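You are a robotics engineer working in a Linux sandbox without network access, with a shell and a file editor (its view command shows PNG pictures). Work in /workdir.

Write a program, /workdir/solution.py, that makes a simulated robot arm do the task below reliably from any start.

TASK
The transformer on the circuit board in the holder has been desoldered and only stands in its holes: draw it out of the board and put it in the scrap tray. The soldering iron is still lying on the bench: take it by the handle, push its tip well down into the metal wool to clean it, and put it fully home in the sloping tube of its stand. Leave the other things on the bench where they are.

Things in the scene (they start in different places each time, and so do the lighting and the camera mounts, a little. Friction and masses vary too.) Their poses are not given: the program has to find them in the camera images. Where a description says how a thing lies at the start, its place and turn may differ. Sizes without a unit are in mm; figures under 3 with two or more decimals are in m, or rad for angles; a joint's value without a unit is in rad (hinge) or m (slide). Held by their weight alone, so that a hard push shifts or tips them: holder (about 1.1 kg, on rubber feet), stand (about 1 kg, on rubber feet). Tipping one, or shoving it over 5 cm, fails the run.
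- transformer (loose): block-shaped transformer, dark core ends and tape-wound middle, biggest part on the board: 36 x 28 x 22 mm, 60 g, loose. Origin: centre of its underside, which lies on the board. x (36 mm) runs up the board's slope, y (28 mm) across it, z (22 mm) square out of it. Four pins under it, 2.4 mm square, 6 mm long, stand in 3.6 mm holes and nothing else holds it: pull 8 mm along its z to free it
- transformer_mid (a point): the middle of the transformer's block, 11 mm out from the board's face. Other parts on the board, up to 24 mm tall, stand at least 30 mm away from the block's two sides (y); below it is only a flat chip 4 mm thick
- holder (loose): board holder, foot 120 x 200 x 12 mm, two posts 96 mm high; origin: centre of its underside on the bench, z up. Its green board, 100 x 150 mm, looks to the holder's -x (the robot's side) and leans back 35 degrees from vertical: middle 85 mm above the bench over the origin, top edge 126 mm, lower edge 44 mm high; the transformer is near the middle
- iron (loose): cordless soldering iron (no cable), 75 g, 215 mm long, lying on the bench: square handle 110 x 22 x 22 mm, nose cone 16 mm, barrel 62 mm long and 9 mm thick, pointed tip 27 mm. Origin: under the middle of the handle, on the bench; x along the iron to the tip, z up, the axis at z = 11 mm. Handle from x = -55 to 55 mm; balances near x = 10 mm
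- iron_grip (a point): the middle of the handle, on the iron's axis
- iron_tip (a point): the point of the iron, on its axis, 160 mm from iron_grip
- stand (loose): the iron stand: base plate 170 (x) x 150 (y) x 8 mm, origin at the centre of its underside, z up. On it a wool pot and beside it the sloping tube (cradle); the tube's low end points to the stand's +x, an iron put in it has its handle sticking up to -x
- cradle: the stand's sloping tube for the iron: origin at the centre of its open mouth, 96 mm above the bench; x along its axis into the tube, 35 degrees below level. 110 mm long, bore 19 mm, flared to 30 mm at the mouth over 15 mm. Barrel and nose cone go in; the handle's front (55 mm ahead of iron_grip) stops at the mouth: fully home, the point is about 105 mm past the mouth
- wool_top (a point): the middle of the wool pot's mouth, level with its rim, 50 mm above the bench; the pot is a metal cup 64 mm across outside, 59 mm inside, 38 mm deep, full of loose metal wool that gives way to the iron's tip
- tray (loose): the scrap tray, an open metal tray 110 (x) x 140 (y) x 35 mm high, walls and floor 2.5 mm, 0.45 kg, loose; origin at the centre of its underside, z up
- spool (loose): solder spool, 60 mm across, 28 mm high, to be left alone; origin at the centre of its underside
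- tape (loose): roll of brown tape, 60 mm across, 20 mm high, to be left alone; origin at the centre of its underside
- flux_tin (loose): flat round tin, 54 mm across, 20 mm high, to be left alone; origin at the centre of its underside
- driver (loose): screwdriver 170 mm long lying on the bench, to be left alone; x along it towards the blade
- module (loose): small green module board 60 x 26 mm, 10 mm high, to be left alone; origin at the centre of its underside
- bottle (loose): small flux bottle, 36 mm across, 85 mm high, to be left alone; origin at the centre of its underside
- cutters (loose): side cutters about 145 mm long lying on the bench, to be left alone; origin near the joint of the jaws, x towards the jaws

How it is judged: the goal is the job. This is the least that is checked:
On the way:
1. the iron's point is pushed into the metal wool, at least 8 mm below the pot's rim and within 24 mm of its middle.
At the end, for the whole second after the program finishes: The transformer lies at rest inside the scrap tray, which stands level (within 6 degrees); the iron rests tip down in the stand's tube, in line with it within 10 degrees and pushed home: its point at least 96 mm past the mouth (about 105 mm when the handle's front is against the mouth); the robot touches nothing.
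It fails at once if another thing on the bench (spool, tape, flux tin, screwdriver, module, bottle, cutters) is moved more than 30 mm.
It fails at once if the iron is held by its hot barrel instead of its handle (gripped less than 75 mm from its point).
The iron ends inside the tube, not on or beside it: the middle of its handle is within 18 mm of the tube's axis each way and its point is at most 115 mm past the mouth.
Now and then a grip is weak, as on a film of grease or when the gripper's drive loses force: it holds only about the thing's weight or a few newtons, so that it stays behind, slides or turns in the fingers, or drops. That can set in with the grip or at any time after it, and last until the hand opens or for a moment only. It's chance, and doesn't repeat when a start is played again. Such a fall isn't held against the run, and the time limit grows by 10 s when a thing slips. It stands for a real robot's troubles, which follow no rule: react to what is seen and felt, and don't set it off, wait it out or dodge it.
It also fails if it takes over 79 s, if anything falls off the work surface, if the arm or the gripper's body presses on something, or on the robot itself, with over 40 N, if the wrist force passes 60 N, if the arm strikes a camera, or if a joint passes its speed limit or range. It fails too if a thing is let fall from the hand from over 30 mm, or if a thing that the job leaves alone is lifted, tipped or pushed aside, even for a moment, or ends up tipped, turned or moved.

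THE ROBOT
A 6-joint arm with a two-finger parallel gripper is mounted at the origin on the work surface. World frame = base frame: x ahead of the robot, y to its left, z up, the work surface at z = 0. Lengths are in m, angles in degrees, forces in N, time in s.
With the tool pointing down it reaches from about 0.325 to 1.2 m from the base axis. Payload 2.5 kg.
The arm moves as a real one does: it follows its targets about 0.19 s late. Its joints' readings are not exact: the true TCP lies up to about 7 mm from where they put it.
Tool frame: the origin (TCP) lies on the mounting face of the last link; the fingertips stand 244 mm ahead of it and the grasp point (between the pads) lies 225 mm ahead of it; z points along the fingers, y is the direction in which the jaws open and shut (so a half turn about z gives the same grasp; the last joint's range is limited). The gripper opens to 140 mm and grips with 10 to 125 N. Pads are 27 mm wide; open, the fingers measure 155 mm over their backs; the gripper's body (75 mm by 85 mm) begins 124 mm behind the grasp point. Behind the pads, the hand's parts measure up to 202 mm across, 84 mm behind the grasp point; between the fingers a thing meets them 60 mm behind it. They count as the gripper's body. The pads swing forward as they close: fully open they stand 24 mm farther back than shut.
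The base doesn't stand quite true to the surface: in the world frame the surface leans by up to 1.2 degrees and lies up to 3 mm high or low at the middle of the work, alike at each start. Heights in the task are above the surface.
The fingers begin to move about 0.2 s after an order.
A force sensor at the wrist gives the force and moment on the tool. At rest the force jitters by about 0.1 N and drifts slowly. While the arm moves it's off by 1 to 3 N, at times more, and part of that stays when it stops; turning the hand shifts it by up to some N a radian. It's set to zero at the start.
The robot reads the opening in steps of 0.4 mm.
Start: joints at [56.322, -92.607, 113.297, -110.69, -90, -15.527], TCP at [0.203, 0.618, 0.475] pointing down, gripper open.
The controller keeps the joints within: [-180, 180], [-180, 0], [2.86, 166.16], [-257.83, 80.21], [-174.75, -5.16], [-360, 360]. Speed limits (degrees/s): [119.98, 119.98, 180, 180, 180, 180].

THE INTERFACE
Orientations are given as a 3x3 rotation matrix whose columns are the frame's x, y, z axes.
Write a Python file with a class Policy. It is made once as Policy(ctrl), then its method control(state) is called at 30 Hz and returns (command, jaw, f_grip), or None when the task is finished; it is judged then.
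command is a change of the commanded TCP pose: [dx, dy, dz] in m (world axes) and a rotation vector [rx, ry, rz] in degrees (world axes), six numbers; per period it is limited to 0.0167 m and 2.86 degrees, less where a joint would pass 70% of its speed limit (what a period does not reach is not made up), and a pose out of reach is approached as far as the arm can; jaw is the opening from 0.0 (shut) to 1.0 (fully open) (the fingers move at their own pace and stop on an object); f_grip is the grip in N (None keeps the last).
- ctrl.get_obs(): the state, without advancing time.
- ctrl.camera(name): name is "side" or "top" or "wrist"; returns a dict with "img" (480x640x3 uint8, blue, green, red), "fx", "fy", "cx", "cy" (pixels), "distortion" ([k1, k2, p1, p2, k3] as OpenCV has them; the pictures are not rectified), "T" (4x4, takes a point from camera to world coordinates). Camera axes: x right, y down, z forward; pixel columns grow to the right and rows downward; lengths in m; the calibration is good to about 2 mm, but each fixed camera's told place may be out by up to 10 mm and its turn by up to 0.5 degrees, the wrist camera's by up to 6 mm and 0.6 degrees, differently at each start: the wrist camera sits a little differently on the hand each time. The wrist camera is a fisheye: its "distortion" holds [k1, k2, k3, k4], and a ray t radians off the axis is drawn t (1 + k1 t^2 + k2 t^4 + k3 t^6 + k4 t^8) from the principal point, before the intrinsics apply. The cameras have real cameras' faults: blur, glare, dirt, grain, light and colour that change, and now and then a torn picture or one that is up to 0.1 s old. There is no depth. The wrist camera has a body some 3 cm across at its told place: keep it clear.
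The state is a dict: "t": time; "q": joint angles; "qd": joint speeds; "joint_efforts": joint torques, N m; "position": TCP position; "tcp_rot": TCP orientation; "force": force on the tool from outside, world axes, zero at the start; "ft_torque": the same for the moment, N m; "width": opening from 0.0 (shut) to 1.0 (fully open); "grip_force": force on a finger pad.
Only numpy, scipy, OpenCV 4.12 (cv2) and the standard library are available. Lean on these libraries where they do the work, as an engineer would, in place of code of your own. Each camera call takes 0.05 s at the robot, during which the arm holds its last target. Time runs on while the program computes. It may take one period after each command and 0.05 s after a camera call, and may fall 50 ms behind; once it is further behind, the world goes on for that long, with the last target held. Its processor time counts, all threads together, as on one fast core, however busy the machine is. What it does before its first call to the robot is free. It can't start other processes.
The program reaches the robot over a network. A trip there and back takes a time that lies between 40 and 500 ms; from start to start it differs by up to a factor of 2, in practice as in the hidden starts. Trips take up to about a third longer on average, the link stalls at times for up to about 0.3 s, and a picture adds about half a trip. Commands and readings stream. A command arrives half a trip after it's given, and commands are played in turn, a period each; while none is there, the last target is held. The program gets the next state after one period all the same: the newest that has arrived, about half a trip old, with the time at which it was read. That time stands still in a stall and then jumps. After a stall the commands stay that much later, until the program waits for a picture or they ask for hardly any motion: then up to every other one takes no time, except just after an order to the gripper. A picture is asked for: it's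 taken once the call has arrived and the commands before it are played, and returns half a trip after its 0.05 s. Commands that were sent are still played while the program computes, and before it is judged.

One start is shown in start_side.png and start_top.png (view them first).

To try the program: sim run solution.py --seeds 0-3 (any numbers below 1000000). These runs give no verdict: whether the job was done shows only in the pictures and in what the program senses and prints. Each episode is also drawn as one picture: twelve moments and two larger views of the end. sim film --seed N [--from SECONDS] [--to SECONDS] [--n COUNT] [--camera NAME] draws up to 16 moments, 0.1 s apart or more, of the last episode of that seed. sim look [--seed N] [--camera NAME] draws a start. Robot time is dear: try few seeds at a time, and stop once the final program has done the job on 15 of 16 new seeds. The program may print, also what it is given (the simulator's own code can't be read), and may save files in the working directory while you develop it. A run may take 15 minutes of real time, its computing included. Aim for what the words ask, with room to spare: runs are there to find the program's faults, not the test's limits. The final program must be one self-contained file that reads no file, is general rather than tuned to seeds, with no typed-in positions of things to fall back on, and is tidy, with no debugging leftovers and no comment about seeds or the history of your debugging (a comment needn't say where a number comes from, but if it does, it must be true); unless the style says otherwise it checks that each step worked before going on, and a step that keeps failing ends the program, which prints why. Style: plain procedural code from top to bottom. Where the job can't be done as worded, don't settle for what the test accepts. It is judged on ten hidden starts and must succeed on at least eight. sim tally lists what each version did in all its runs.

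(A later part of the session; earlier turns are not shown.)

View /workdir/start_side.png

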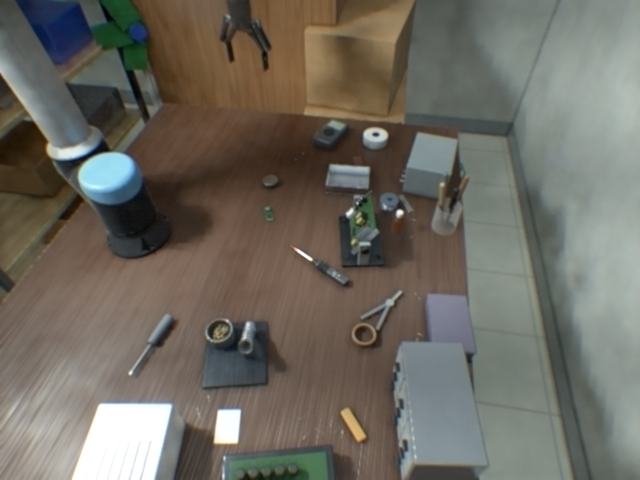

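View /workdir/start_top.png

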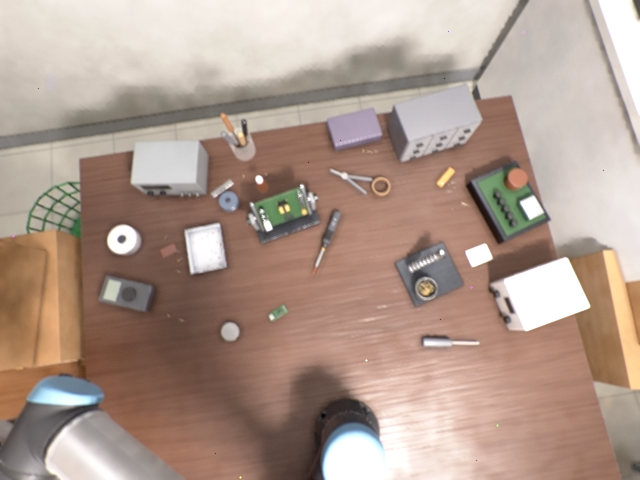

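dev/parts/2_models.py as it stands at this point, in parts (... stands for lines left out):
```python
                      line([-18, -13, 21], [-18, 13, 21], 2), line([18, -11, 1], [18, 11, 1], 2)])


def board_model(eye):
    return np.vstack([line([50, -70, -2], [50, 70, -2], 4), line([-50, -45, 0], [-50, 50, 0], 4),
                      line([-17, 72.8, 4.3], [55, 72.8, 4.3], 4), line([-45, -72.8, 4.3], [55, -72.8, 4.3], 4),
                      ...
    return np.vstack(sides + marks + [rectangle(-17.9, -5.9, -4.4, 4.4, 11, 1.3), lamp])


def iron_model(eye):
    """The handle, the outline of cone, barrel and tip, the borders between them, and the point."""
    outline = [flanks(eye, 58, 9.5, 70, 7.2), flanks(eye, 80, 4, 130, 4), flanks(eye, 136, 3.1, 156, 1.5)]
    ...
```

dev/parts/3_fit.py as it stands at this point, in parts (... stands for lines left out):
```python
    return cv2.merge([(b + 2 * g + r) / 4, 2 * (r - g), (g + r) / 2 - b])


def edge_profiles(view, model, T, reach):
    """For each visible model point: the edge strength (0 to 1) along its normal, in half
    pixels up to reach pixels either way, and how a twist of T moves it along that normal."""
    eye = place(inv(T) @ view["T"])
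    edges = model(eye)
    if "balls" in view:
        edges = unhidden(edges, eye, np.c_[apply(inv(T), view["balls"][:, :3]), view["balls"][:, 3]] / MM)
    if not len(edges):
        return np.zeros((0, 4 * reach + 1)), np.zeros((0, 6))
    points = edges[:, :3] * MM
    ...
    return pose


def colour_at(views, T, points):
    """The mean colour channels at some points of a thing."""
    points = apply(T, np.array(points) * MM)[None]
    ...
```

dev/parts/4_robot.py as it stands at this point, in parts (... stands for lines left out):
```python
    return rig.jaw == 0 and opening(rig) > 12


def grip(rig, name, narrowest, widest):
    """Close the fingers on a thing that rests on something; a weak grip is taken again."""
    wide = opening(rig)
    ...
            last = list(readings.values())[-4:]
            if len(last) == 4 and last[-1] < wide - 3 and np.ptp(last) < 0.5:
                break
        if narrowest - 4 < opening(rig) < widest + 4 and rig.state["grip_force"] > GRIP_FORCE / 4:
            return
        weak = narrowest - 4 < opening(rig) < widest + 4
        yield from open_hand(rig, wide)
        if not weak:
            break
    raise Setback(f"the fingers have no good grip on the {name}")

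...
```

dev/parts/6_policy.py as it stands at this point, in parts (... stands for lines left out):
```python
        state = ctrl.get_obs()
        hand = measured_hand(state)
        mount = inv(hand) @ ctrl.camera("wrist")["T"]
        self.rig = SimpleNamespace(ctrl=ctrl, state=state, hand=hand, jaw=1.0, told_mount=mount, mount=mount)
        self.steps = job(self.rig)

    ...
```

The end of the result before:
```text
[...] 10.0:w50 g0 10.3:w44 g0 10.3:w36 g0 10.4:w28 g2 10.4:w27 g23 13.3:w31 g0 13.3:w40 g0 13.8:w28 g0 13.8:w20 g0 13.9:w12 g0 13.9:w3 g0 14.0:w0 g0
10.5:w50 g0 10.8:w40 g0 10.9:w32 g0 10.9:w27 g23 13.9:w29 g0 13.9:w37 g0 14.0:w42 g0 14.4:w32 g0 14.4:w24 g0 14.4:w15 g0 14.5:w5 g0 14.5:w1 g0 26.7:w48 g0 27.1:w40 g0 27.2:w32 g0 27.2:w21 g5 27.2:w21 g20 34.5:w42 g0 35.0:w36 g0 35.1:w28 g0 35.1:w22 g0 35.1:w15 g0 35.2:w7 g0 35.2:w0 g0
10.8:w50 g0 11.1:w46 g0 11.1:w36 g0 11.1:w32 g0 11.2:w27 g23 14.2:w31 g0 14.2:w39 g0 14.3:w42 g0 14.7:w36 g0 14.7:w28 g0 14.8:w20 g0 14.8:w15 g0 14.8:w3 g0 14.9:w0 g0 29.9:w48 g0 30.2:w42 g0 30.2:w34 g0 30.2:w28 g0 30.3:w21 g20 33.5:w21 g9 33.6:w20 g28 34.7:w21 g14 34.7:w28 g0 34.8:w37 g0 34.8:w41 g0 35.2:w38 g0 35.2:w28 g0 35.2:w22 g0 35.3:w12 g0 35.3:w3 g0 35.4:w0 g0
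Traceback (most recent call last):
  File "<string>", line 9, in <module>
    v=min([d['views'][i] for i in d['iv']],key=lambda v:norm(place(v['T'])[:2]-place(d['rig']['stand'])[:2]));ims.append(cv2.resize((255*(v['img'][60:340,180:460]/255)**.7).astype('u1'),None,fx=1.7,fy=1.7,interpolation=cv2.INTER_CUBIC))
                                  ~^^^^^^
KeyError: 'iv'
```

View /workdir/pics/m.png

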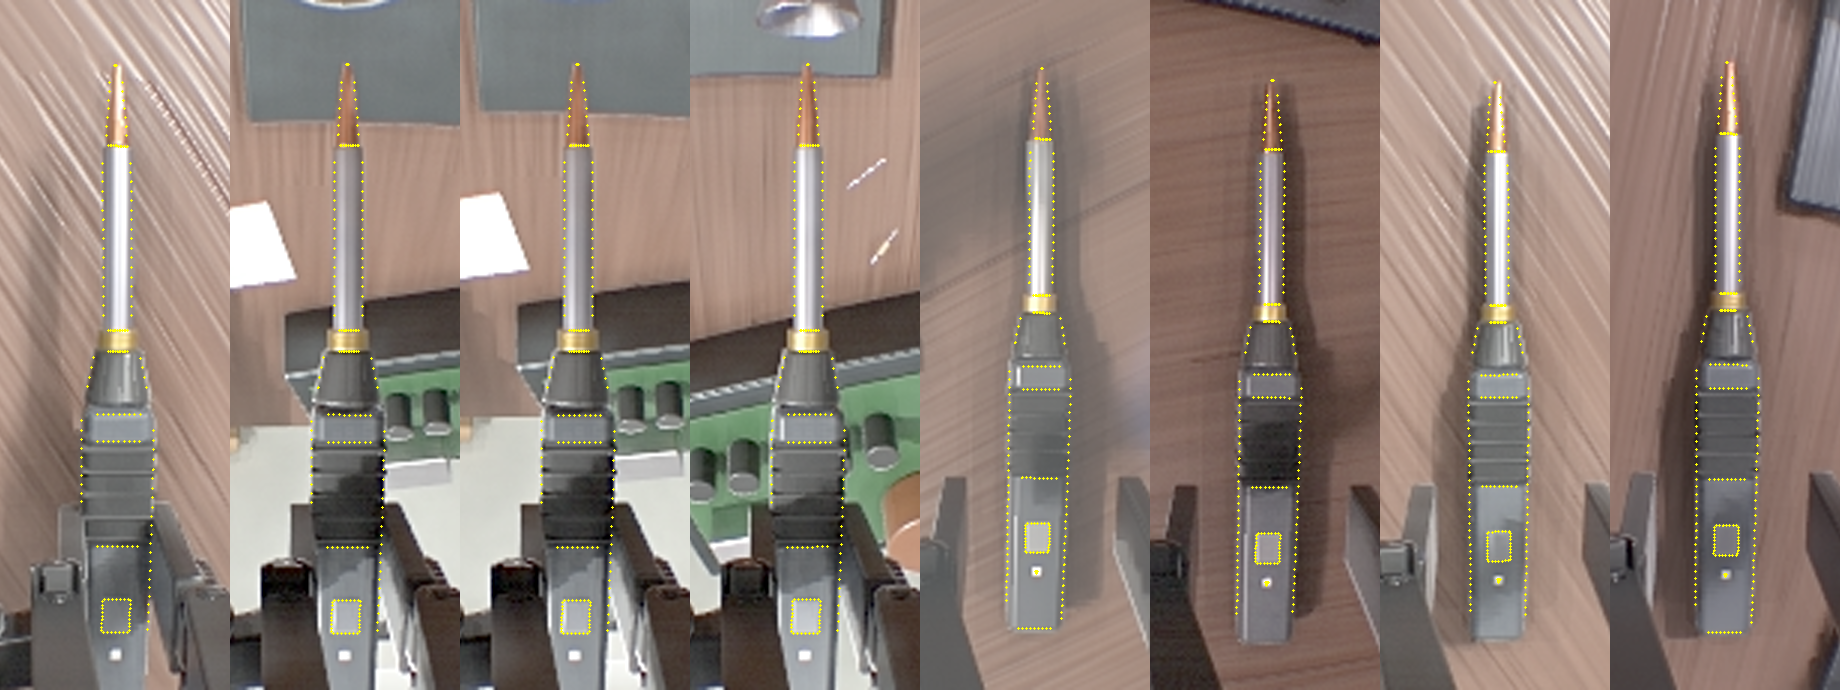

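```bash
cd /workdir/dev; python3 -c "
from an import *
D=L('e')
ims=[]
for d in D:
    v=d['views'][d['tv'][-1] if 'tv' in d else -1];ims.append(cv2.resize((255*(v['img'][150:290,260:400]/255)**.7).astype('u1'),None,fx=3.4,fy=3.4,interpolation=cv2.INTER_CUBIC));print(d.get('spot'))
for d in D:
    if 'iv' not in d: ims.append(ims[0]*0);continue
    v=min([d['views'][i] for i in d['iv']],key=lambda v:norm(place(v['T'])[:2]-place(d['rig']['stand'])[:2]));ims.append(cv2.resize((255*(v['img'][20:360,150:490]/255)**.7).astype('u1'),None,fx=1.4,fy=1.4,interpolation=cv2.INTER_CUBIC))
cv2.imwrite('../pics/m.png',np.vstack([np.hstack(ims[i:i+4]) for i in range(0,16,4)]))"; cd ..; sim film --seed 23 --from 25.5 --to 27.2 --n 4 --camera wrist
```

View /workdir/pics/m.png

```text
(np.float64(580.0), np.float64(-32.0))
(np.float64(560.0), np.float64(-344.0))
(np.float64(644.0), np.float64(-424.0))
(np.float64(560.0), np.float64(36.0))
(np.float64(620.0), np.float64(-336.0))
(np.float64(492.0), np.float64(-72.0))
(np.float64(644.0), np.float64(140.0))
(np.float64(532.0), np.float64(208.0))
picture: /workdir/pics/part_0_23.png
```

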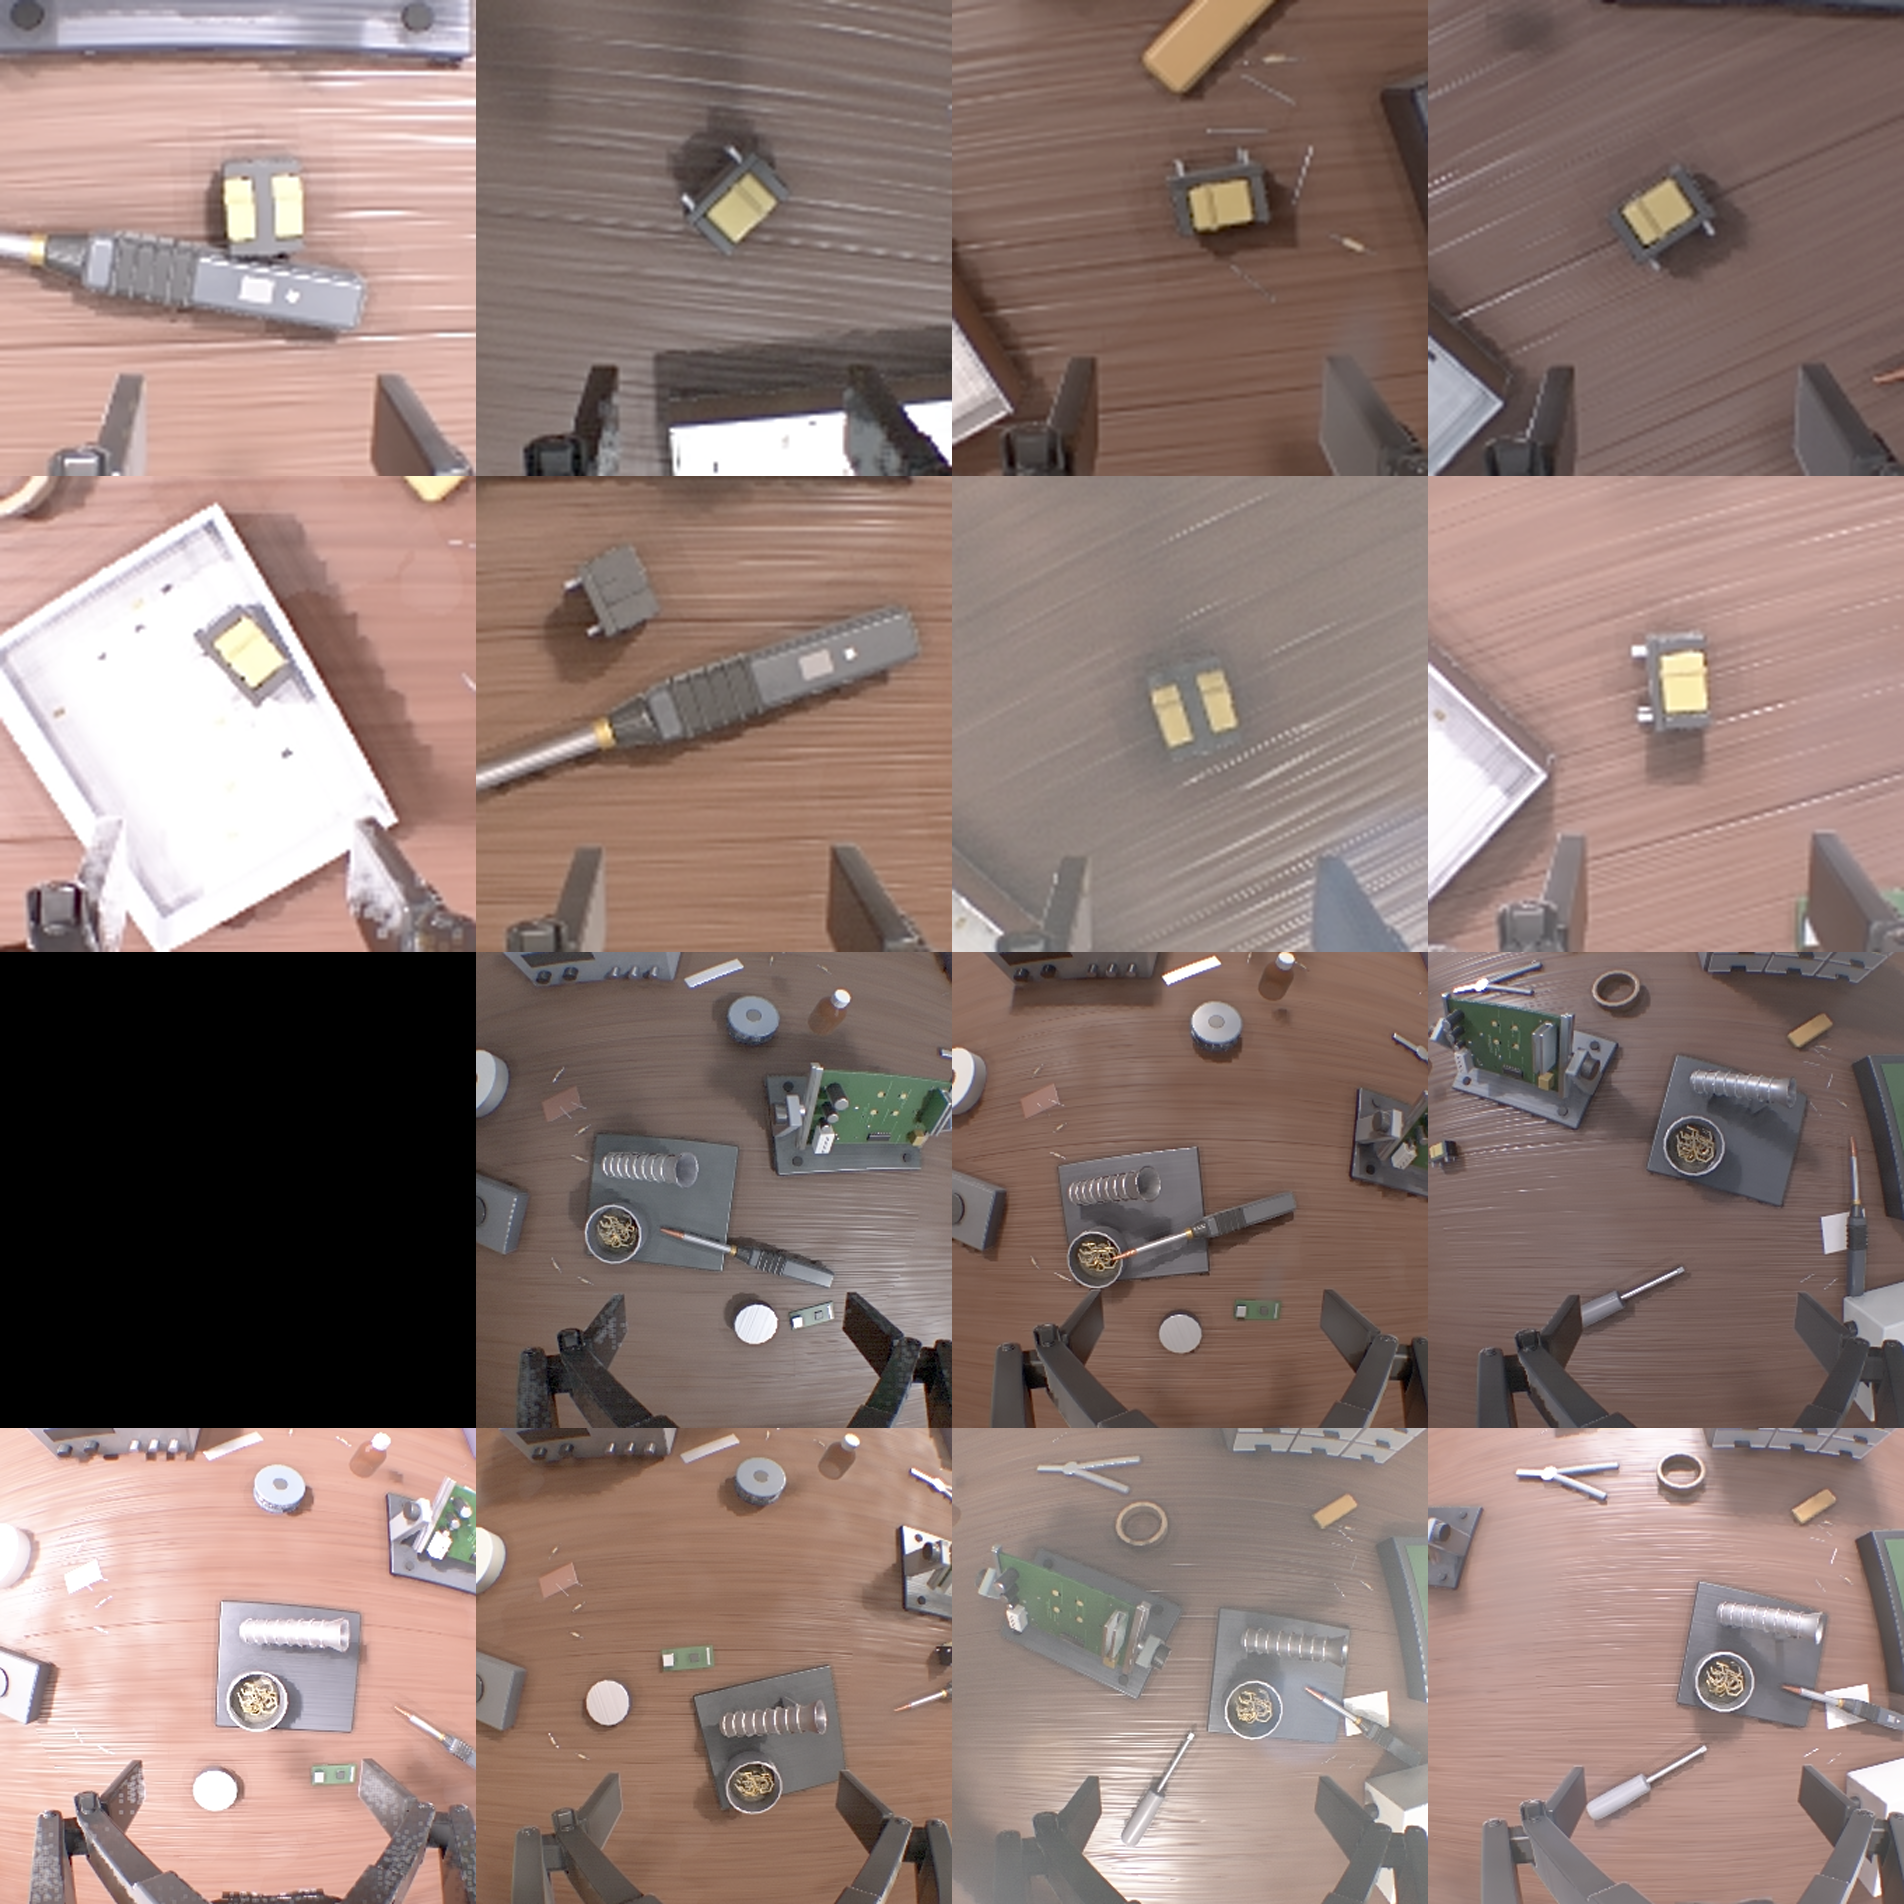

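```bash
cd /workdir/dev; python3 - <<'E'
p='parts/2_models.py';s=open(p).read()
s=s.replace('def board_model','''def block_model(eye):
    """The transformer from any side: the block's edges and the tape on the faces that show."""
    low, high = np.array([-18.0, -14, 0]), np.array([18.0, 14, 22])
    edges = []
    for i, j in ((0, 1), (0, 2), (1, 2)):
        for u, u_shows in ((low[i], eye[i] < low[i]), (high[i], eye[i] > high[i])):
            for v, v_shows in ((low[j], eye[j] < low[j]), (high[j], eye[j] > high[j])):
                if u_shows or v_shows:
                    ends = np.array([low, high])
                    ends[:, [i, j]] = u, v
                    edges.append(line(*ends, 2.5))
    rays = unit(eye - [0, 0, 11])
    if rays[2] > 0.4:
        edges += [rectangle(-10.4, 11.4, y, y + 10.7, 22, 2.5) for y in (-14.5, 3.8)]
    if abs(rays[1]) > 0.4:
        side = rectangle(-10.4, 11.4, 5.5, 21.5, 14.5 * np.sign(eye[1]), 2.5)
        edges.append(side[:, [0, 2, 1, 3, 5, 4, 6]])
    return np.vstack(edges)


def board_model''')
open(p,'w').write(s)

p='parts/3_fit.py';s=open(p).read()
s=s.replace('''    edges = model(eye)
    if "balls" in view:
        edges = unhidden(edges, eye, np.c_[apply(inv(T), view["balls"][:, :3]), view["balls"][:, 3]] / MM)
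''','''    edges = unhidden(model(eye), eye, np.c_[apply(inv(T), view["balls"][:, :3]), view["balls"][:, 3]] / MM)
''')
s=s.replace('def edge_profiles','''def unmasked(view):
    """The view without the hand's shadow, for looking at what is in the hand."""
    return {**view, "balls": np.zeros((0, 4))}


def edge_profiles'''.replace("the hand's shadow, for looking at what is in the hand","its mask of what the hand hides"))
a=s.index('def find(');b=s.index('def colour_at')
s=s[:a]+'''def find(name, model, views, places, stances, spread=(6, 6, 5, 0.7, 0.7, 2.5), judge=None):
    """The pose at the first of the places where the model, in one of its stances, fits well.
    judge, if given, scales the fit's quality by how right the colours are."""
    tried = []
    for x, y, yaw in places:
        near = nearest_views(views, x, y)
        for stance in stances:
            pose, quality = fit(model, near, frame(x, y, 0, yaw) @ stance, spread)
            tried.append((pose, quality * (judge(near, pose) if judge else 1)))
        pose, quality = max(tried, key=lambda result: result[1])
        if quality > 0.42:
            break
    if quality < 0.28:
        raise Setback(f"the {name} is not to be seen")
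    return pose


def near_iron(iron, margin):
    """The map's cells within margin of the iron's axis."""
    x, y, _ = np.moveaxis(apply(inv(iron), np.dstack([MAP_X, MAP_Y, 0 * MAP_X + place(iron)[2]]) * MM) / MM, 2, 0)
    return np.hypot(x - np.clip(x, -55, IRON_POINT), y) < margin


'''+s[b:]
open(p,'w').write(s)

p='parts/5_job.py';s=open(p).read()
s='''
# ---------------------------------------------------------------- survey

def survey_pictures(rig):
    views = []
    if opening(rig) < 135:
        yield from move(rig, at_height(rig.hand, TRAVEL_HEIGHT))
        rig.jaw = 1.0
    for y in (270, 0, -270):
        yield from travel(rig, frame(430, y, TRAVEL_HEIGHT) @ DOWN)
        views.append(look(rig))
    return views


def calibrate_camera(rig, views):
    """Correct the wrist camera's mount so that the pads are seen where they are."""
    at_lens = frame(*place(rig.told_mount))
    pose, quality = fit(lambda eye: placed(inv(at_lens), pads_model, eye),
                        [{**unmasked(view), "T": np.eye(4)} for view in views],
                        inv(rig.told_mount) @ at_lens, (3.5, 3.5, 3.5, 0.3, 0.3, 0.3), 14)
    if quality < 0.35:
        raise Setback("the finger pads are not to be seen")
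    rig.mount = at_lens @ inv(pose)
    for view in views:
        view["T"] = view["hand"] @ rig.mount


def survey(rig):
    top = dict(rig.ctrl.camera("top"))
    top["colours"] = colour_channels(top["img"])
    views = rig.first_views = yield from survey_pictures(rig)
    calibrate_camera(rig, views)
    low, high = bench_map(views + [top], 11), bench_map(views + [top], 35)
    rig.tray = find("tray", tray_model, views, candidates(high, box_outline(110, 140), range(0, 180, 6)), [frame()])
    rig.stand = find("stand", stand_model, views, candidates(low, box_outline(170, 150), range(0, 180, 6)),
                     [frame(), frame(yaw=180)])
    rig.holder = find("holder", loaded_holder_model, views,
                      candidates(low, box_outline(120, 200), range(-72, 73, 6)), [frame()])
    rig.iron = rig.first_iron = find("iron", iron_model, views, candidates(low, IRON_OUTLINE, range(0, 360, 5)),
                                     [frame(z=11)], judge=has_collar)


def survey_again(rig):
    """After a mishap: find the iron anew. Returns the pictures and maps of the bench and its changes."""
    views = yield from survey_pictures(rig)
    bench, change = bench_map(views, 14), change_map(rig.first_views, views, 14)
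    may_be_iron = np.maximum(cv2.dilate(change, np.ones((3, 3))), near_iron(rig.first_iron, 20))
    propped = [frame(-55, 0, z, pitch=pitch) @ frame(55) for z, pitch in ((11, 0), (12, -6), (13, -15), (20, -15))]
    rig.iron = find("iron", iron_model, views,
                    candidates(np.float32(bench * may_be_iron[..., None]), IRON_OUTLINE, range(0, 360, 5)),
                    propped, (7, 6, 4, 0.7, 3, 3), has_collar)
    return views, bench[..., 0], change


def within(thing, point, half_x, half_y):
    """Whether a point (x, y in mm) is over a rectangle round the thing's origin."""
    return bool((np.abs(place(inv(thing) @ frame(*point[:2]))[:2]) < [half_x, half_y]).all())


def floor_height(rig, point):
    """The height of what a thing at this point would lie on: bench, tray, foot or plate."""
    known = np.array([place(rig.tray), place(rig.stand), place(rig.first_iron) - [0, 0, 11]])
    centred = known - known.mean(0)
    slope = np.linalg.solve(centred[:, :2].T @ centred[:, :2] + 150 ** 2 * np.eye(2), centred[:, :2].T @ centred[:, 2])
    return (known[:, 2].mean() + slope @ (point[:2] - known[:, :2].mean(0)) + 2.5 * within(rig.tray, point, 55, 70)
            + 12 * within(rig.holder, point, 65, 105) + 8 * within(rig.stand, point, 90, 80))


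# ---------------------------------------------------------------- the transformer

# The hand is 25 degrees steeper than the board's normal, which keeps the wrist clear of the base.
TRANSFORMER_GRASP = frame(5, 0, 26.5, pitch=25) @ DOWN
BLOCK_CORNERS = np.array([[x, y, z] for x in (-18, 18) for y in (-14, 14) for z in (-6, 22)]) * MM
BLOCK_MIDDLE = frame(z=11)
BLOCK_STANCES = [frame(0, 0, height, yaw) @ turn @ inv(BLOCK_MIDDLE)  # on its pins, face, side or end
                 for height, turn, yaws in ((17, frame(), 180), (11, frame(roll=180), 180),
                                            (14, frame(roll=90), 360), (18, frame(pitch=90), 360))
                 for yaw in range(0, yaws, 20)]


def draw_out(rig):
    rig.jaw = 50 / 140
    yield from travel(rig, rig.holder @ SEAT @ frame(z=45) @ TRANSFORMER_GRASP)
    rig.holder, _ = measure(rig, "holder", loaded_holder_model, rig.holder, (3, 3, 3, 0.5, 0.5, 1))
    seat, _ = measure(rig, "transformer", transformer_model, rig.holder @ SEAT, (4, 4, 0.5, 0.1, 0.1, 0.3),
                      judge=has_tape)
    if (yield from move(rig, seat @ TRANSFORMER_GRASP, speed=60, limit=8)):
        raise Setback("the fingers met something beside the transformer")
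    yield from grip(rig, "transformer", 28, 28)
    if (yield from move(rig, seat @ frame(z=10) @ TRANSFORMER_GRASP, speed=20, blend=5, limit=12)):
        yield from move(rig, seat @ TRANSFORMER_GRASP, speed=20)
        yield from open_hand(rig, 50)
        raise Setback("the transformer sticks in the board")
    yield from move(rig, seat @ frame(z=45) @ TRANSFORMER_GRASP, speed=120)
    if not is_holding(rig):
        raise Setback("the transformer did not come with the hand")
    rig.held, rig.carry_pitch = inv(TRANSFORMER_GRASP), 25


def locate_block(rig, point, yaw):
    """The pose of the transformer where it lies loose near the point."""
    for _ in range(2):
        view, tried = look(rig), []
        for stance in BLOCK_STANCES:
            guess = frame(*point[:2], floor_height(rig, point), yaw) @ stance
            tried.append(fit(block_model, [view], guess, (5, 5, 5, 5, 5, 5) * upright(stance), 12))
            if tried[-1][1] > 0.75:
                break
        pose, quality = max(tried, key=lambda result: result[1])
        if quality > 0.45:
            return pose
    raise Setback("the transformer is not where it should be")


def upright(stance):
    """Weights for a spread that let a resting thing slide and turn but hardly rise or tilt."""
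    vertical = np.abs(stance[2, :3])
    return np.r_[1 - 0.7 * vertical, 0.2 + vertical]


def in_tray(rig, block):
    middle = place(block @ BLOCK_MIDDLE)
    return within(rig.tray, middle, 46, 61) and middle[2] - place(rig.tray)[2] < 30


def pick_up_block(rig, block, occupied):
    """Take the loose transformer from above, across whichever way has more room."""
    middle = place(block @ frame(z=8))

    def crowding(axis):
        along = unit(block[:2, axis])
        spots = np.array([middle[:2] + s * out * along + across * along[::-1] * [1, -1]
                          for s in (-1, 1) for out in (26, 34) for across in (-12, 0, 12)])
        beside = ndimage.map_coordinates(occupied, ((spots - [MAP_X[0, 0], MAP_Y[0, 0]]) / CELL).T, order=1).mean()
        tall = any(within(rig.holder @ frame(10), middle[:2] + s * 65 * along, 55, 110) for s in (-1, 1))
        return beside + tall + 0.1 * (axis == 2)

    axis = min((k for k in range(3) if abs(block[2, k]) < 0.7), key=crowding)
    yaw = np.degrees(np.arctan2(block[1, axis], block[0, axis])) % 180 - 90
    size = 36 if axis == 0 else 28
    grasp = frame(*middle[:2], floor_height(rig, middle) + 19 + 7, yaw) @ DOWN
    rig.jaw = (size + 16) / 140
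    yield from move(rig, frame(z=70) @ grasp)
    yield from move(rig, frame(z=32) @ grasp, speed=150)
    if (yield from move(rig, grasp, speed=12, blend=3, limit=4)) and place(rig.hand)[2] > place(grasp)[2] + 8:
        raise Setback("the fingers met something beside the transformer")
    yield from grip(rig, "transformer", 22, 40)
    rig.held, rig.carry_pitch = inv(rig.hand) @ block, 0


def retake_transformer(rig):
    """Look where the transformer has got to and take it. Returns True if it lies in the tray."""
    views, occupied, change = yield from survey_again(rig)
    near = nearest_views(views, *place(rig.holder)[:2])
    seat, quality = fit(transformer_model, near, rig.holder @ SEAT, (3, 3, 3, 1, 2, 1), 6)
    if quality * has_tape(near, seat) > 0.4:
        yield from draw_out(rig)
        return False
    new = cv2.blur(change * occupied * ~near_iron(rig.iron, 14), (7, 7)) * WITHIN_REACH
    cell = np.unravel_index(new.argmax(), new.shape)
    point = np.array([MAP_X[cell], MAP_Y[cell]])
    rig.jaw = 60 / 140
    yield from travel(rig, frame(*point, 150) @ frame(-50) @ DOWN)
    block = locate_block(rig, point, 0)
    if in_tray(rig, block):
        return True
    yield from pick_up_block(rig, block, occupied)
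    return False


def lay_in_tray(rig):
    yaw = min((heading(rig.tray) + 90 * k for k in range(-4, 5)), key=lambda a: abs(a - heading(rig.hand)))
    yield from travel(rig, frame(*place(rig.tray), yaw) @ frame(z=100, pitch=rig.carry_pitch) @ DOWN)
    if not is_holding(rig):
        raise Setback("the transformer fell on the way to the tray")
    rig.tray, view = measure(rig, "tray", tray_model, rig.tray, (3, 3, 3, 0.5, 0.5, 1))
    block, quality = fit(block_model, [unmasked(view)], rig.hand @ rig.held, (3, 2, 3, 2, 5, 2), 14)
    if quality < 0.5:
        block = frame(z=-10) @ rig.hand @ rig.held  # not made out: allow for its having slid down
    corners = apply(block, BLOCK_CORNERS) / MM
    underside = np.r_[corners[:, :2].mean(0), min(corners[:, 2].min(), place(rig.hand)[2] - 25)]
    goal = frame(*(place(rig.tray) + [0, 0, 2.5 + 5] - underside)) @ rig.hand
    yield from move(rig, frame(z=12) @ goal, speed=150)
    yield from move(rig, goal, speed=20, blend=5, limit=4)
    yield from open_hand(rig, opening(rig) + 20)
    yield from move(rig, frame(z=70) @ rig.hand)
    if not in_tray(rig, locate_block(rig, place(rig.tray), yaw)):
        raise Setback("the transformer is not in the tray")


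def scrap_transformer(rig, attempt):
    if attempt == 0:
        yield from draw_out(rig)
    elif not is_holding(rig) and (yield from retake_transformer(rig)):
        return
    yield from lay_in_tray(rig)


# ---------------------------------------------------------------- the iron

IRON_GRASP = frame(10, 0, 13.5) @ DOWN  # at the balance point, fingertips 5.5 mm above the bench
IRON_OPENING = 46
SLOPING_HEIGHT = 290                    # travel height while the iron's point hangs down


def pick_up_iron(rig):
    undisturbed = rig.iron is rig.first_iron
    rig.jaw = IRON_OPENING / 140
    if not undisturbed:
        yield from travel(rig, frame(*place(rig.iron), heading(rig.iron)) @ frame(-30, 0, 110) @ DOWN)
        rig.iron, _ = measure(rig, "iron", iron_model, rig.iron, (8, 5, 3, 0.5, 3, 3), 18, has_marks)
        yield from move(rig, rig.iron @ frame(z=45) @ IRON_GRASP)
    else:
        yield from travel(rig, rig.iron @ frame(z=45) @ IRON_GRASP)
    rig.iron, _ = measure(rig, "iron", iron_model, rig.iron, (5, 4, 1.2, 0.3, 0.3 if undisturbed else 1.5, 1.5),
                          16, has_marks)
    grasp = rig.iron @ IRON_GRASP
    if undisturbed:
        touched = yield from move(rig, grasp, speed=60, limit=8)
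    else:
        yield from move(rig, grasp @ frame(z=-24), speed=100)
        touched = yield from move(rig, grasp, speed=12, blend=3, limit=4)
    if touched and norm(place(rig.hand) - place(grasp)) > 5:
        raise Setback("the fingers met something beside the iron")
    yield from grip(rig, "iron", 22, 22)
    yield from move(rig, frame(z=25) @ rig.hand, speed=150)
    check_iron(rig)


def check_iron(rig):
    """Measure how the iron sits in the hand, and that it is still fit to work with."""
    if not is_holding(rig):
        raise Setback("the iron is not in the hand")
    pose, view = measure(rig, "iron in the hand", iron_model, rig.hand @ inv(IRON_GRASP), (4, 0.5, 2.5, 0.3, 2, 0.3),
                         16, has_marks)
    rig.held = inv(view["hand"]) @ pose
    slip = IRON_GRASP @ rig.held
    if abs(place(slip)[0]) > 12 or place(slip)[2] < -7 or abs(slip[2, 0]) > np.sin(np.radians(7)):
        raise Setback("the iron has slipped in the fingers")
    if not rig.tip_clean and grip_is_weak(rig):
        raise Setback("the grip on the iron has gone weak")


def lay_iron_down(rig):
    """Put the iron back where it first lay, so that it can be gripped afresh."""
    goal = rig.first_iron @ frame(z=9) @ IRON_GRASP
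    if norm(place(rig.hand)[:2] - place(goal)[:2]) > 20:
        yield from travel(rig, at_height(goal, TRAVEL_HEIGHT), leave=SLOPING_HEIGHT)
        yield from move(rig, frame(z=16) @ goal, speed=150, limit=25)
    yield from move(rig, goal, speed=20, blend=5, limit=15)
    yield from open_hand(rig, IRON_OPENING)


def see_stand(rig):
    rig.stand, _ = measure(rig, "stand", stand_model, rig.stand, (4, 4, 3, 0.5, 0.5, 1.2))


def clean_tip(rig):
    def hand_at(way):
        """The hand with the point this far along its way, which ends 25 mm down in the pot."""
        return rig.stand @ WOOL @ frame(3, 0, -25, pitch=55) @ frame(way - IRON_POINT) @ inv(rig.held)

    yield from travel(rig, hand_at(-70), arrive=SLOPING_HEIGHT)
    check_iron(rig)
    see_stand(rig)
    outside = hand_at(-70)
    yield from move(rig, outside, hand_at(-38), speed=150)
    yield from move(rig, hand_at(0), speed=45, limit=10)
    deepest = measured_hand(rig.state)
    yield from move(rig, outside, speed=150)
    rig.tip_clean = is_holding(rig)
    try:
        check_iron(rig)
    except Setback:
        rig.tip_clean = False
        raise
    point = place(inv(rig.stand @ WOOL) @ deepest @ rig.held @ frame(IRON_POINT))
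    rig.tip_clean = point[2] < -16 and norm(point[:2]) < 18
    if not rig.tip_clean:
        raise Setback("the tip did not go well down into the wool")


def depth_in_tube(rig, iron):
    return place(inv(rig.stand @ CRADLE) @ iron @ frame(IRON_POINT))[0]


def hand_for_depth(rig, depth, up=0):
    return rig.stand @ CRADLE @ frame(depth - IRON_POINT, 0, up) @ inv(rig.held)


def enter_tube(rig):
    yield from move(rig, frame(z=60) @ rig.hand if rig.hand[2, 0] < -0.6 else at_height(rig.hand, TRAVEL_HEIGHT),
                    hand_for_depth(rig, -20, 50), hand_for_depth(rig, -15))
    for _ in range(TRIES):
        check_iron(rig)
        see_stand(rig)
        outside = hand_for_depth(rig, -15)
        yield from move(rig, outside, speed=60, blend=3)
        yield from move(rig, hand_for_depth(rig, 88), speed=60, limit=8)
        if depth_in_tube(rig, rig.hand @ rig.held) > 70:
            return
        yield from move(rig, outside, speed=60)
    raise Setback("the iron does not go into the tube")


def see_stowed_iron(rig):
    """The pose of the iron in the tube, from its handle."""
    for _ in range(3):
        view = look(rig)
        tried = [fit(handle_model, [view], rig.stand @ CRADLE @ frame(depth - IRON_POINT), (1.5, 2, 2, 1, 2, 2), 6)
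                 for depth in range(HOME, 60, -5)]
        # The sleeve's ribs repeat, so a pose farther out has to fit clearly better.
        pose, quality = max(tried, key=lambda result: result[1] + 0.08 * (result is tried[0]))
        if quality > 0.35:
            return pose
    raise Setback("the iron is not in the tube")


def push_home(rig):
    for _ in range(TRIES):
        if not (yield from move(rig, hand_for_depth(rig, HOME - 4), speed=20, blend=5, limit=4)):
            yield from move(rig, hand_for_depth(rig, HOME + 6), speed=4, blend=2, limit=3)
        yield from open_hand(rig, IRON_OPENING)
        yield from move(rig, rig.hand @ frame(z=-45), speed=200)
        see_stand(rig)
        iron = see_stowed_iron(rig)
        if depth_in_tube(rig, iron) > HOME - 5:
            return
        print("Setback: the iron is not fully home")
        yield from move(rig, iron @ IRON_GRASP, speed=60, limit=8)
        yield from grip(rig, "iron", 22, 22)
        rig.held = inv(rig.hand) @ iron
    yield from open_hand(rig, IRON_OPENING)
    yield from move(rig, rig.hand @ frame(z=-45), speed=200)
    raise Setback("the iron does not go fully home")


def put_iron_away(rig, attempt):
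    if attempt > 0:
        if is_holding(rig):
            yield from lay_iron_down(rig)
        yield from survey_again(rig)
    yield from pick_up_iron(rig)
    if not rig.tip_clean:
        yield from clean_tip(rig)
    yield from enter_tube(rig)
    yield from push_home(rig)


# ---------------------------------------------------------------- the job

def job(rig):
    for step in (lambda rig, _: survey(rig), scrap_transformer, put_iron_away):
        for attempt in range(TRIES):
            try:
                yield from step(rig, attempt)
                break
            except Setback as setback:
                why = str(setback)
                print(f"Setback: {why}")
        else:
            print(f"Giving up after {TRIES} tries: {why}")
            return
    print("Done: the transformer is in the tray and the cleaned iron is home in its stand")

'''
open(p,'w').write(s)
p='parts/4_robot.py';s=open(p).read()
s=s.replace('def grip(rig','''def grip_is_weak(rig):
    return rig.state["grip_force"] < GRIP_FORCE / 4


def grip(rig''')
s=s.replace('''        if narrowest - 4 < opening(rig) < widest + 4 and rig.state["grip_force"] > GRIP_FORCE / 4:
            return
        weak = narrowest - 4 < opening(rig) < widest + 4
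        yield from open_hand(rig, wide)
        if not weak:
''','''        on_thing = narrowest - 4 < opening(rig) < widest + 4
        if on_thing and not grip_is_weak(rig):
            return
        yield from open_hand(rig, wide)
        if not on_thing:
''')
open(p,'w').write(s)
p='parts/6_policy.py';s=open(p).read()
s=s.replace('jaw=1.0, told_mount=mount, mount=mount)','jaw=1.0, told_mount=mount, mount=mount,\n                                   tip_clean=False)');open(p,'w').write(s)
E
sh mk.sh f; cat > t.py <<'E'
from an import *
import time
D=L('e')
f0=S.fit;Q=[]
def ff(*a,**k):
    r=f0(*a,**k);Q.append(round(float(r[1]),2));return r
S.fit=ff
def ov(v,model,T,size,f):
    P=project(v,apply(T,model(place(inv(T)@v['T']))[:,:3]*MM));c=np.int32(np.clip(P.mean(0)-size/2,0,[640-size,480-size]))
    im=cv2.resize((255*(v['img'][c[1]:c[1]+size,c[0]:c[0]+size]/255)**.7).astype('u1'),None,fx=f,fy=f,interpolation=cv2.INTER_CUBIC)
    for p in P: cv2.circle(im,np.int32(((p-c+.5)*f-.5)*16),10,(255,255,0),-1,shift=4)
    return im
def drive(g):
    try:
        while 1: next(g)
    except StopIteration as e: return e.value
def ret(x):
    return x;yield
A=[];B=[];C=[]
for d in D:
    for v in d['views']: v['colours']=colour_channels(v['img'])
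    rig=SimpleNamespace(**d['rig']);rig.first_views=d['views'][:3];rig.first_iron=[f for f in d['fits'] if f['model']=='iron_model'][0]['T']
    S.survey_pictures=lambda r:ret([d['views'][i] for i in d['tv'][:3]]);t=time.process_time();Q.clear()
    views,occ,ch=drive(S.survey_again(rig))
    new=cv2.blur(ch*occ*~near_iron(rig.iron,14),(7,7))*WITHIN_REACH;c=np.unravel_index(new.argmax(),new.shape);pt=np.array([MAP_X[c],MAP_Y[c]])
    near=nearest_views(views,*place(rig.holder)[:2]);seat,q=f0(transformer_model,near,rig.holder@SEAT,(3,3,3,1,2,1),6)
    n0=nearest_views(rig.first_views,*place(rig.holder)[:2]);s0,q0=f0(transformer_model,n0,rig.holder@SEAT,(3,3,3,1,2,1),6)
    print('iron',Q,tw(inv(rig.first_iron)@rig.iron),'seat %.2f %.2f / %.2f %.2f'%(q,has_tape(near,seat),q0,has_tape(n0,s0)),pt,round(new.max(),2),'%.1fs'%(time.process_time()-t))
    v=d['views'][d['tv'][3]];S.look=lambda r:v;Q.clear();t=time.process_time()
    try: T=S.locate_block(rig,pt,0);print('   block',place(T@BLOCK_MIDDLE),sorted(Q)[::-1][:6],in_tray(rig,T),round(floor_height(rig,pt),1),'%.1fs'%(time.process_time()-t));A.append(ov(v,block_model,T,60,4))
    except Setback as e: print(e,max(Q));A.append(np.zeros((240,240,3),'u1'))
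    B.append(np.zeros((240,240,3),'u1'))
    if 'iv' in d:
        vs=[d['views'][i] for i in d['iv']];S.survey_pictures=lambda r:ret(vs);Q.clear()
        try: drive(S.survey_again(rig));print('   fallen iron',Q,place(rig.iron),np.degrees(np.arcsin(rig.iron[2,0])));B[-1]=ov(nearest_views(vs,*place(rig.iron)[:2])[0],iron_model,rig.iron,160,1.5)
        except Setback as e: print(e,Q)
E2=[]
for d in L('d'):
    v=d['views'][5];v['colours']=colour_channels(v['img']);g=v['hand']@inv(TRANSFORMER_GRASP)
    T,q=f0(block_model,[unmasked(v)],g,(3,2,3,2,5,2),14);print(tw(inv(g)@T),q);C.append(ov(v,block_model,T,60,4))
    v=d['views'][6];v['colours']=colour_channels(v['img']);S.look=lambda r:v;Q.clear()
    rig=SimpleNamespace(**d['rig']);rig.first_iron=rig.iron;T=S.locate_block(rig,place(rig.tray),heading(v['hand']));print('  tray',Q[0],max(Q),len(Q),in_tray(rig,T));E2.append(ov(v,block_model,T,60,4))
    v=d['views'][19];v['colours']=colour_channels(v['img']);Q.clear();T=S.see_stowed_iron(rig);print('  stowed',Q,depth_in_tube(rig,T))
cv2.imwrite('../pics/m.png',np.vstack([np.hstack(x) for x in(A,B,C,E2)]))
E
python3 t.py
```

View /workdir/pics/m.png

```text
iron [0.58, 0.56, 0.41, 0.35] [ 0.2  5.8 -0.3  0.   0.  -0.7] seat 0.34 0.00 / 0.59 1.00 [584. -40.] 0.68 1.1s
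   block [585.3 -38.8  16. ] [0.76] False -0.5 0.0s
iron [0.65, 0.65, 0.31, 0.3] [ 0.2  0.1 -0.6 -0.  -0.4 -0.1] seat 0.41 0.00 / 0.69 1.00 [ 564. -348.] 0.51 1.2s
   block [ 561.1 -356.4   14.4] [0.71, 0.69, 0.67, 0.64, 0.63, 0.59] False -3.6 1.1s
   fallen iron [0.49, 0.46, 0.32, 0.31] [408.1 191.5  15.9] 0.8055043937543099
iron [0.77, 0.76, 0.53, 0.48] [-0.1 -0.  -0.2 -0.1  0.5 -0.1] seat 0.32 0.00 / 0.73 1.00 [ 648. -428.] 0.67 1.2s
   block [ 649.5 -435.3   13.2] [0.7, 0.63, 0.6, 0.59, 0.57, 0.56] False -4.6 1.1s
   fallen iron [0.43, 0.55, 0.56, 0.57] [469.9 218.3  24.2] 12.48964649502214
iron [0.7, 0.72, 0.48, 0.4] [ 0.  -0.   0.   0.1 -0.  -0. ] seat 0.40 0.00 / 0.67 1.00 [560.  40.] 0.5 1.2s
   block [563.1  39.1  13.8] [0.67, 0.64, 0.64, 0.56, 0.54, 0.54] False 0.1 1.1s
   fallen iron [0.61, 0.52, 0.45, 0.31] [ 419.3 -510.1    8. ] -0.16305418325171672
iron [0.62, 0.56, 0.44, 0.37] [0.1 0.  0.4 0.  1.2 0. ] seat 0.35 0.00 / 0.61 1.00 [ 620. -344.] 0.6 1.3s
   block [ 631.1 -346.6   14.2] [0.58, 0.57, 0.55, 0.55, 0.53, 0.53] True 0.3 1.1s
   fallen iron [0.55, 0.54, 0.34, 0.32] [377.  -62.   12.6] -0.3789082913571192
iron [0.56, 0.59, 0.44, 0.38] [-4.5 14.8 -0.7  0.7 -2.2 22. ] seat 0.34 0.00 / 0.58 1.00 [536. -40.] 0.5 1.3s
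   block [533.7 -41.5  17.8] [0.82, 0.59, 0.59, 0.58, 0.52, 0.48] False -0.0 0.8s
   fallen iron [0.6, 0.57, 0.44, 0.38] [ 500.4 -103.3   10.2] 1.4928713052376847
iron [0.55, 0.6, 0.28, 0.23] [ 0.2 -0.7 -1.1  0.1 -0.7  0.4] seat 0.17 0.05 / 0.66 1.00 [640. 140.] 0.32 1.2s
   block [642.2 139.1  18. ] [0.73, 0.68, 0.67, 0.61, 0.54, 0.53] False 1.5 1.1s
   fallen iron [0.32, 0.32, 0.24, 0.28, 0.32, 0.25, 0.1, 0.11, 0.23, 0.18, 0.19, 0.15] [ 412.6 -525.1   16.7] 7.576242825522294
iron [0.64, 0.69, 0.47, 0.3] [ 0.1  0.2  0.3 -0.  -1.   0.1] seat 0.28 0.18 / 0.71 1.00 [536. 212.] 0.53 1.3s
   block [535.9 211.7  12.5] [0.74, 0.69, 0.69, 0.65, 0.64, 0.59] False 1.7 1.1s
   fallen iron [0.7, 0.7, 0.45, 0.42] [ 442.2 -544.9    6.6] -0.21049715248857684
[-2.1 -0.1 -2.1 -0.1 -1.   0.3] 0.6428571428571429
  tray 0.74 0.76 2 True
  stowed [0.59, 0.55, 0.48, 0.33, 0.53, 0.75, 0.43, 0.79, 0.46] 70.5973694259682
[-0.2 -0.2 -8.5  0.2 -3.5  0.9] 0.6259541984732825
  tray 0.75 0.75 1 True
  stowed [0.41, 0.53, 0.56, 0.33, 0.65, 0.68, 0.5, 0.9, 0.77] 70.88138476683267
[-2.6 -0.1 -2.7  0.  -1.1 -0.2] 0.538961038961039
  tray 0.72 0.81 10 True
  stowed [0.73, 0.69, 0.41, 0.77, 0.67, 0.61, 0.65, 0.58, 0.19] 105.00820201311927
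[-3.1 -0.6 -2.5 -0.3 -1.5  0.5] 0.7337662337662337
  tray 0.69 0.85 10 True
  stowed [0.7, 0.68, 0.67, 0.49, 0.51, 0.55, 0.64, 0.58, 0.63] 105.13205890922274
[-2.3 -0.5 -2.4 -0.1 -2.   0.7] 0.6103896103896104
  tray 0.75 0.77 9 True
  stowed [0.77, 0.69, 0.47, 0.6, 0.45, 0.6, 0.63, 0.78, 0.59] 105.26567754839601
[-2.5 -0.1 -1.8 -0.3 -0.7 -0.1] 0.7480916030534351
  tray 0.74 0.81 10 True
  stowed [0.75, 0.72, 0.59, 0.71, 0.64, 0.82, 0.89, 0.64, 0.83] 72.90723794908146
[-2.  -0.1 -1.9 -0.1 -0.9 -0.2] 0.7480916030534351
  tray 0.72 0.81 10 True
  stowed [0.62, 0.54, 0.51, 0.63, 0.71, 0.65, 0.71, 0.64, 0.63] 81.44391480957766
[-3.  -0.4 -3.  -0.5 -2.3  1. ] 0.6688311688311688
  tray 0.73 0.83 10 True
  stowed [0.7, 0.71, 0.56, 0.48, 0.56, 0.45, 0.53, 0.32, 0.47] 105.4856689313231
```

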